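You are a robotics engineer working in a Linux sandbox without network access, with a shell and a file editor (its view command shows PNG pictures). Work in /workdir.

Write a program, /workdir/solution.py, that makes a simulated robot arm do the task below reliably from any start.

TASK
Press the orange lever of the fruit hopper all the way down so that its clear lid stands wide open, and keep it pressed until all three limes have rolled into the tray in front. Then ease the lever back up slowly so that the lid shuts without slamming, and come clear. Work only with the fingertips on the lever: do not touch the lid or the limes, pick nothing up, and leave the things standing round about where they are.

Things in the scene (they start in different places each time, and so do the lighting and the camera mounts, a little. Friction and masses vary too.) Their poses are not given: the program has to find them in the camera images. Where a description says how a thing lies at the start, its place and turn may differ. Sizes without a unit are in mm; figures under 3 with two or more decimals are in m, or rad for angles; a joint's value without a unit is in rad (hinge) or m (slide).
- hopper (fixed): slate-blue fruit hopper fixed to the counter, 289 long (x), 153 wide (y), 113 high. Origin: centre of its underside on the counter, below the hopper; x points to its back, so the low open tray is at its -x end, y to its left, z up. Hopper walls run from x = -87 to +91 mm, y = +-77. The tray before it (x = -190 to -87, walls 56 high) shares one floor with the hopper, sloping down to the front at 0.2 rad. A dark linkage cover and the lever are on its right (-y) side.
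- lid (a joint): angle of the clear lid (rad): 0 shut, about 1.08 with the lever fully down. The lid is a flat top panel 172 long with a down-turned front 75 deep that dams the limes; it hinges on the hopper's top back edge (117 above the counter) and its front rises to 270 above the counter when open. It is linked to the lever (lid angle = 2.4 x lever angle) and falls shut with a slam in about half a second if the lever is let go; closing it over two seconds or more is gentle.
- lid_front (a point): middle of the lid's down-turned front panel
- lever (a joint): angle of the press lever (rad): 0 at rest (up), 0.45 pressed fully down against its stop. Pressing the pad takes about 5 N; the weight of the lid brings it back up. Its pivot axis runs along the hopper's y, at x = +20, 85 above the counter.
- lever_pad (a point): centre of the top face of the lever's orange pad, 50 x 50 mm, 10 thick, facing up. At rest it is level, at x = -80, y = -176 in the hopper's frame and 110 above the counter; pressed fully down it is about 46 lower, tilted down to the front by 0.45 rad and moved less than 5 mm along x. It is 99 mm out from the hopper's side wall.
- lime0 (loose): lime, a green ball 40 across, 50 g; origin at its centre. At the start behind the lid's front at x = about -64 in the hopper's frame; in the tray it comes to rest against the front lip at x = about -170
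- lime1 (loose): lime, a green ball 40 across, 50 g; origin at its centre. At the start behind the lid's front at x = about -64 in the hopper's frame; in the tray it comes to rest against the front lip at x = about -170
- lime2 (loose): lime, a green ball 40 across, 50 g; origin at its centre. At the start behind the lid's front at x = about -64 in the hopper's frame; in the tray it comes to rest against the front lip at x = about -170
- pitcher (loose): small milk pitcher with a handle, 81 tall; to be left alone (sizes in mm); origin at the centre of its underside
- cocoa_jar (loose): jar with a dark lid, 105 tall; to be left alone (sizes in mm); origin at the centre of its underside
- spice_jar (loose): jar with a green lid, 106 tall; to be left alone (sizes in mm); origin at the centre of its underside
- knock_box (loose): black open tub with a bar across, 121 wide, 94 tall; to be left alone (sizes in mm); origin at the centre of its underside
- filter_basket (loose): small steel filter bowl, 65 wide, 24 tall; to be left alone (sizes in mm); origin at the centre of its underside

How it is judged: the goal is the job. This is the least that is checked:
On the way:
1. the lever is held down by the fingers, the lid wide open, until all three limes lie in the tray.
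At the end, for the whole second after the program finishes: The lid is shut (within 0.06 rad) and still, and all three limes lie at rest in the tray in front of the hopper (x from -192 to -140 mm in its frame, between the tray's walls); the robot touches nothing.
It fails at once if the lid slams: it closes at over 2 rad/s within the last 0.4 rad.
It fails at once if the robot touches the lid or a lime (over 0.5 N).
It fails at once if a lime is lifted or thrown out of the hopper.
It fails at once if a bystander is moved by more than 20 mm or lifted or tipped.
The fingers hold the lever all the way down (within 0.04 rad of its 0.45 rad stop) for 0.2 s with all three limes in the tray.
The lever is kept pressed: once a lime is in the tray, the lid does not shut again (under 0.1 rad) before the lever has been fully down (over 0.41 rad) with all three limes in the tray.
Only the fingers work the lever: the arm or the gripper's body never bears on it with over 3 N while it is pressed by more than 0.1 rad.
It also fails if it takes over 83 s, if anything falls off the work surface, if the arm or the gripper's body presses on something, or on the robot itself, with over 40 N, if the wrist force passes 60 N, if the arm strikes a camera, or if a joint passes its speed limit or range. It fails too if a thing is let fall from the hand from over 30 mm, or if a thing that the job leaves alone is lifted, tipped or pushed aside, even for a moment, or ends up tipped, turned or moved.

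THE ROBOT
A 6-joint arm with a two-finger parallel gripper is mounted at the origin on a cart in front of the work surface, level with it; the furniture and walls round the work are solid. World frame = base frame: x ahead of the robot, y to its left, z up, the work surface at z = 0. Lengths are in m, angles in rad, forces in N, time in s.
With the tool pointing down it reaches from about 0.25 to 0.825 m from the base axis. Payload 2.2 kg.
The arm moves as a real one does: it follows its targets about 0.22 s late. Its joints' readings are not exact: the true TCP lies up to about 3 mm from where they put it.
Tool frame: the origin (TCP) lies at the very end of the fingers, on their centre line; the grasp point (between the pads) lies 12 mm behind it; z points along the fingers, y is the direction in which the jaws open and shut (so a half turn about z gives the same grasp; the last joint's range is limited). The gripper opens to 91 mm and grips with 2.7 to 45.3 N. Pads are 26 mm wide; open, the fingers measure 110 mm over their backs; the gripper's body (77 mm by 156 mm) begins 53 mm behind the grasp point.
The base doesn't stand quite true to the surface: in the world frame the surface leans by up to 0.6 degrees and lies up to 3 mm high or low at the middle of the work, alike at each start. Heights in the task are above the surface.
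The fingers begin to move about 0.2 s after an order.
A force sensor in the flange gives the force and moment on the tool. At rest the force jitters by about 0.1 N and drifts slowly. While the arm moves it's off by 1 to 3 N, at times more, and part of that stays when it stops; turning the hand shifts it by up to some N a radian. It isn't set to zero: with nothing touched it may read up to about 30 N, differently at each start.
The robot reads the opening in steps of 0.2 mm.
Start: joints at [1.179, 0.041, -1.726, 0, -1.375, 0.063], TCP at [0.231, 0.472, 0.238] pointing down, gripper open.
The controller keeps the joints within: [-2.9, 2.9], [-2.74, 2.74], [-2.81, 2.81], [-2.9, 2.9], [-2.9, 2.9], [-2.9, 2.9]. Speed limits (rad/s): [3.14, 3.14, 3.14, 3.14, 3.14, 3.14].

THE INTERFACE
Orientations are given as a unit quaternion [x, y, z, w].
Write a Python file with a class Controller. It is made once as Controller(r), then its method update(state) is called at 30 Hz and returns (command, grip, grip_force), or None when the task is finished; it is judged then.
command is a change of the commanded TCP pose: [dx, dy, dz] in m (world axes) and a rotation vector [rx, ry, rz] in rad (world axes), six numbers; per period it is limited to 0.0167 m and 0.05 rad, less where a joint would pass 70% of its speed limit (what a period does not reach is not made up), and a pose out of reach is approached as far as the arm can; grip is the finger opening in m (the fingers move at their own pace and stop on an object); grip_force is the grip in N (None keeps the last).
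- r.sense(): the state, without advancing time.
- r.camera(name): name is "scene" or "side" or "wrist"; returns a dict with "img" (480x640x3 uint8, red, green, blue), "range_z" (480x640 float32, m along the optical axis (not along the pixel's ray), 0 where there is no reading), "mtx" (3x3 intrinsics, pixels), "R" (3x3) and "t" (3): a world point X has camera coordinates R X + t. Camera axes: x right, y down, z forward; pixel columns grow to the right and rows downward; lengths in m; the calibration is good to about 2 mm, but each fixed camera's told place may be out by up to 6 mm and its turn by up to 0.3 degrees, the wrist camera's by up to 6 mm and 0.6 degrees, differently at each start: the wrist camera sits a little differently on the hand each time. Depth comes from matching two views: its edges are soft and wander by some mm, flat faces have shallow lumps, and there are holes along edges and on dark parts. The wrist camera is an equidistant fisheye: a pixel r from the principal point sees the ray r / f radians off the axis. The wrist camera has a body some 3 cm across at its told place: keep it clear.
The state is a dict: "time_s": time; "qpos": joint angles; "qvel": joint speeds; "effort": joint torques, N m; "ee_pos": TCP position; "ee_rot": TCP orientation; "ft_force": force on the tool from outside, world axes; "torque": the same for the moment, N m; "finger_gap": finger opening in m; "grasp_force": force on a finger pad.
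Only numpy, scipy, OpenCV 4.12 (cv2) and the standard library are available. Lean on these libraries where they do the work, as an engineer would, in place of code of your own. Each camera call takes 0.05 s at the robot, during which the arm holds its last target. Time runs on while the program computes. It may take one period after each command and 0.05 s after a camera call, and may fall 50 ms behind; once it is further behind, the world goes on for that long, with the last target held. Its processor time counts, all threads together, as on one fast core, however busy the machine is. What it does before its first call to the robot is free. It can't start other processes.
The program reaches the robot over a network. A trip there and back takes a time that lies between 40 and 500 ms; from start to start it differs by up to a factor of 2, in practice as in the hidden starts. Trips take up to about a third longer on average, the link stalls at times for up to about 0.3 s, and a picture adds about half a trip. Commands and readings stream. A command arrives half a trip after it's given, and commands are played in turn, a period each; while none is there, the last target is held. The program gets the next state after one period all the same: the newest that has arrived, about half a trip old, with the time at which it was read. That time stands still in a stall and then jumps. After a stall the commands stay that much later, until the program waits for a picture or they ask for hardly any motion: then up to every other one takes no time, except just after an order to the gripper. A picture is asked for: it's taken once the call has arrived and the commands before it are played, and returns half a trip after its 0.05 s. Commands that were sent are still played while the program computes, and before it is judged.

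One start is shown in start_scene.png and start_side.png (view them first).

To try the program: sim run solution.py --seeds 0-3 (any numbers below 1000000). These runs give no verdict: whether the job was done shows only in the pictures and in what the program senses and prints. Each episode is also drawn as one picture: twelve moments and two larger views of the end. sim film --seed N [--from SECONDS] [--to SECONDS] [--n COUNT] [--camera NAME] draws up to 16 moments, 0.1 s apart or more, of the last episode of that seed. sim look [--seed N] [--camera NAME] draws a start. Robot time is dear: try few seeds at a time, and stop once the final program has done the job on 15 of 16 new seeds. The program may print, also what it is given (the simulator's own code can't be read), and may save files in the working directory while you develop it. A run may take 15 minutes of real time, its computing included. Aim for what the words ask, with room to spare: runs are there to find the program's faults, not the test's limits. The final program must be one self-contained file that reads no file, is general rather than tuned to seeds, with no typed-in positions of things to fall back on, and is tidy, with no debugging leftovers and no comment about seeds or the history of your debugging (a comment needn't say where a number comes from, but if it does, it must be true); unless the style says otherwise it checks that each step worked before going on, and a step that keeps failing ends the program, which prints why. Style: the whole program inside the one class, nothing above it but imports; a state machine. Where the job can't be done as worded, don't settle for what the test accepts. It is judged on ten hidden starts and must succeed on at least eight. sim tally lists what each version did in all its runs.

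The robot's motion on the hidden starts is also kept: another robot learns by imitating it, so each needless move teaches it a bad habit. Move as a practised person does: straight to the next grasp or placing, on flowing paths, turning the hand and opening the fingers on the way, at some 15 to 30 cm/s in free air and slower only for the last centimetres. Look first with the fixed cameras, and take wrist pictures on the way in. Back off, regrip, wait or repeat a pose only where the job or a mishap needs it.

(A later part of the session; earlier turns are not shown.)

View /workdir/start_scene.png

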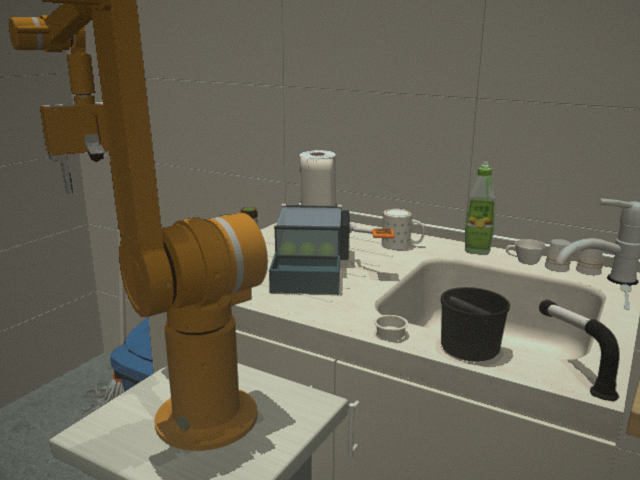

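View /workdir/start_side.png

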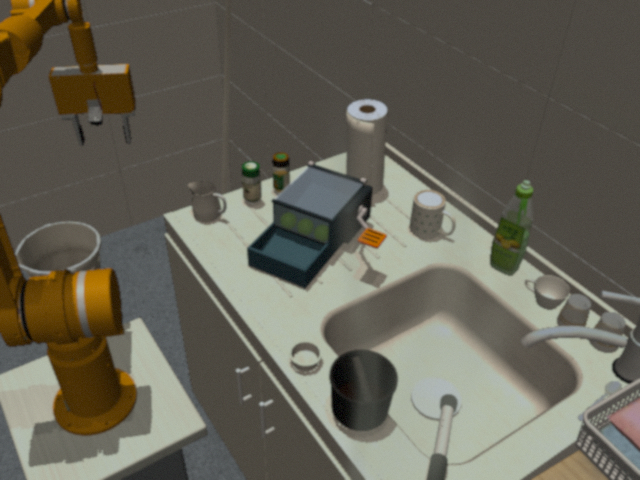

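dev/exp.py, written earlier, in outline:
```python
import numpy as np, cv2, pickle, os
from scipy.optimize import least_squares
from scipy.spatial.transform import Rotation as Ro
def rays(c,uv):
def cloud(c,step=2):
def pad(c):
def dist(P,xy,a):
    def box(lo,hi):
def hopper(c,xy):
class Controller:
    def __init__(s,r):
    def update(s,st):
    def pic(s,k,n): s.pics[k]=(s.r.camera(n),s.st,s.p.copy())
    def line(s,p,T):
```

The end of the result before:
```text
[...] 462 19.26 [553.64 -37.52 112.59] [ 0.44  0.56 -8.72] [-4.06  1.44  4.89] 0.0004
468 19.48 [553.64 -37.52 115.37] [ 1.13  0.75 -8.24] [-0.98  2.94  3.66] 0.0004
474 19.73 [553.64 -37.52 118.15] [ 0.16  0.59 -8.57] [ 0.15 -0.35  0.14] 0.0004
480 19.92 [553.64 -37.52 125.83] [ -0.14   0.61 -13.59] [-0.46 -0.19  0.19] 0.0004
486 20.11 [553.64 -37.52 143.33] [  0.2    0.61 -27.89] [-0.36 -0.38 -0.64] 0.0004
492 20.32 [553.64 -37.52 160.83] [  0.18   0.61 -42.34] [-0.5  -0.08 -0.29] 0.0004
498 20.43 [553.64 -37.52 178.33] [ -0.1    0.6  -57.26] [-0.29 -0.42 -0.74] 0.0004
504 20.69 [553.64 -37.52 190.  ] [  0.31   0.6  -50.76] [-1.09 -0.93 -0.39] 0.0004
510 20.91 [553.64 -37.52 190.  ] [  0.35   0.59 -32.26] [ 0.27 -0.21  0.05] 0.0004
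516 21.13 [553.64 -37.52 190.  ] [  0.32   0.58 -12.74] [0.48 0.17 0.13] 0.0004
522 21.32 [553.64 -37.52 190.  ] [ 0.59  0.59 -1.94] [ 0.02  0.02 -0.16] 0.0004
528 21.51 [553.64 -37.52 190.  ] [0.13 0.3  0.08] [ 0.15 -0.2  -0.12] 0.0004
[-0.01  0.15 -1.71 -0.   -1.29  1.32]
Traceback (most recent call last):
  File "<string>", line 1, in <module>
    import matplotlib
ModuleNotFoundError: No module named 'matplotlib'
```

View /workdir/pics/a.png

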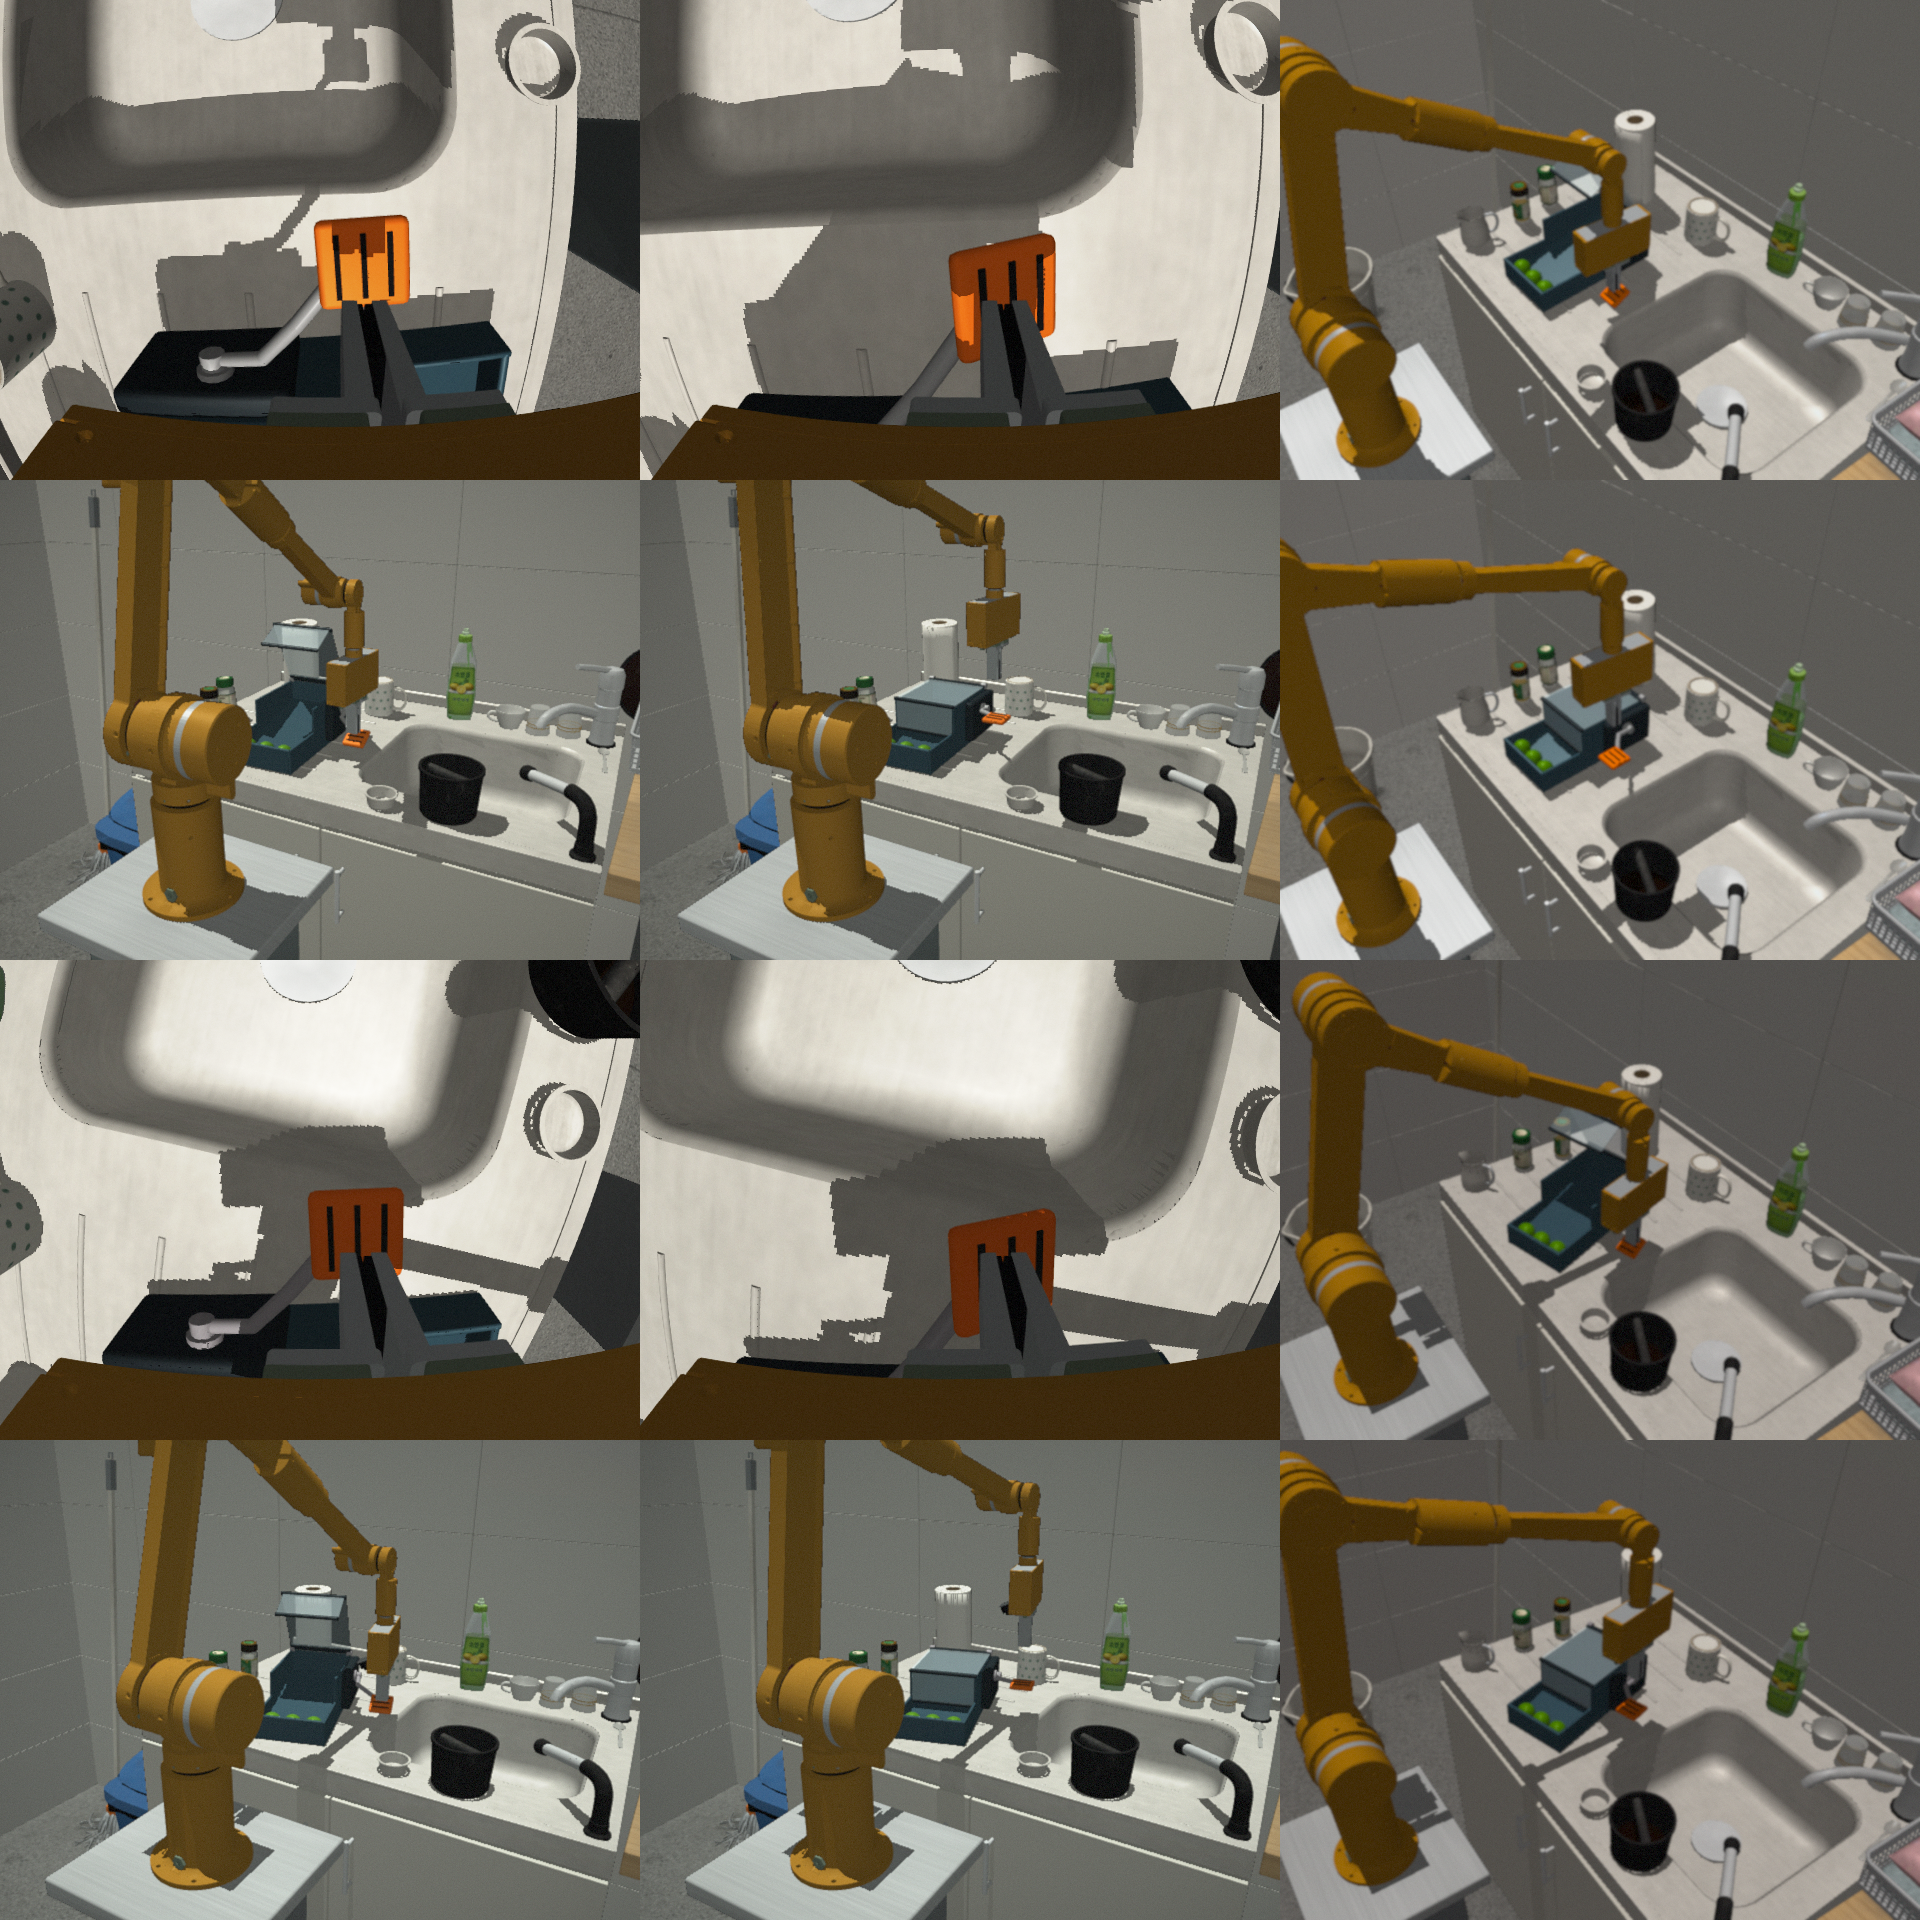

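```bash
cd /workdir; cat > dev/v4.py <<'E'
import sys;sys.path.insert(0,'dev')
from exp import *
import glob
np.set_printoptions(precision=1,suppress=True,linewidth=200)
ims=[]
for f in sorted(glob.glob('data/c*.pkl'))[:3]:
    d=pickle.load(open(f,'rb'));st=d['st'];R=Ro.from_quat(st['ee_rot']).as_matrix();row=[]
    for n in('scene','side'):
        P,col=cloud(d[n],1);q=(P-st['ee_pos'])@R*1000
        k=(abs(q[:,0])<130)&(abs(q[:,1])<100)&(q[:,2]>-250)&(q[:,2]<20);q=q[k];col=col[k]
        im=np.full((560,560,3),200,np.uint8)
        for x in range(-100,101,20): cv2.line(im,(280+2*x,0),(280+2*x,560),(0,0,255) if x==0 else (160,160,160))
        for p,c in zip(q,col): cv2.circle(im,(int(280+2*p[0]),int(500+2*p[2])),2,c.tolist(),-1)
        row.append(im)
    ims.append(np.vstack(row))
cv2.imwrite('pics/a.png',np.hstack(ims)[...,::-1])
T=[]
for f in sorted(glob.glob('data/e_*.pkl')):
    L,p=pickle.load(open(f,'rb'))
    T.append(np.hstack([cv2.resize(p['dscene'][0]['img'][120:320,230:430],None,fx=4,fy=4,interpolation=cv2.INTER_CUBIC),cv2.resize(p['dside'][0]['img'][140:340,200:400],None,fx=4,fy=4,interpolation=cv2.INTER_CUBIC)]))
cv2.imwrite('pics/b.png',np.vstack(T)[...,::-1])
E
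python3 dev/v4.py
```

View /workdir/pics/a.png

View /workdir/pics/b.png

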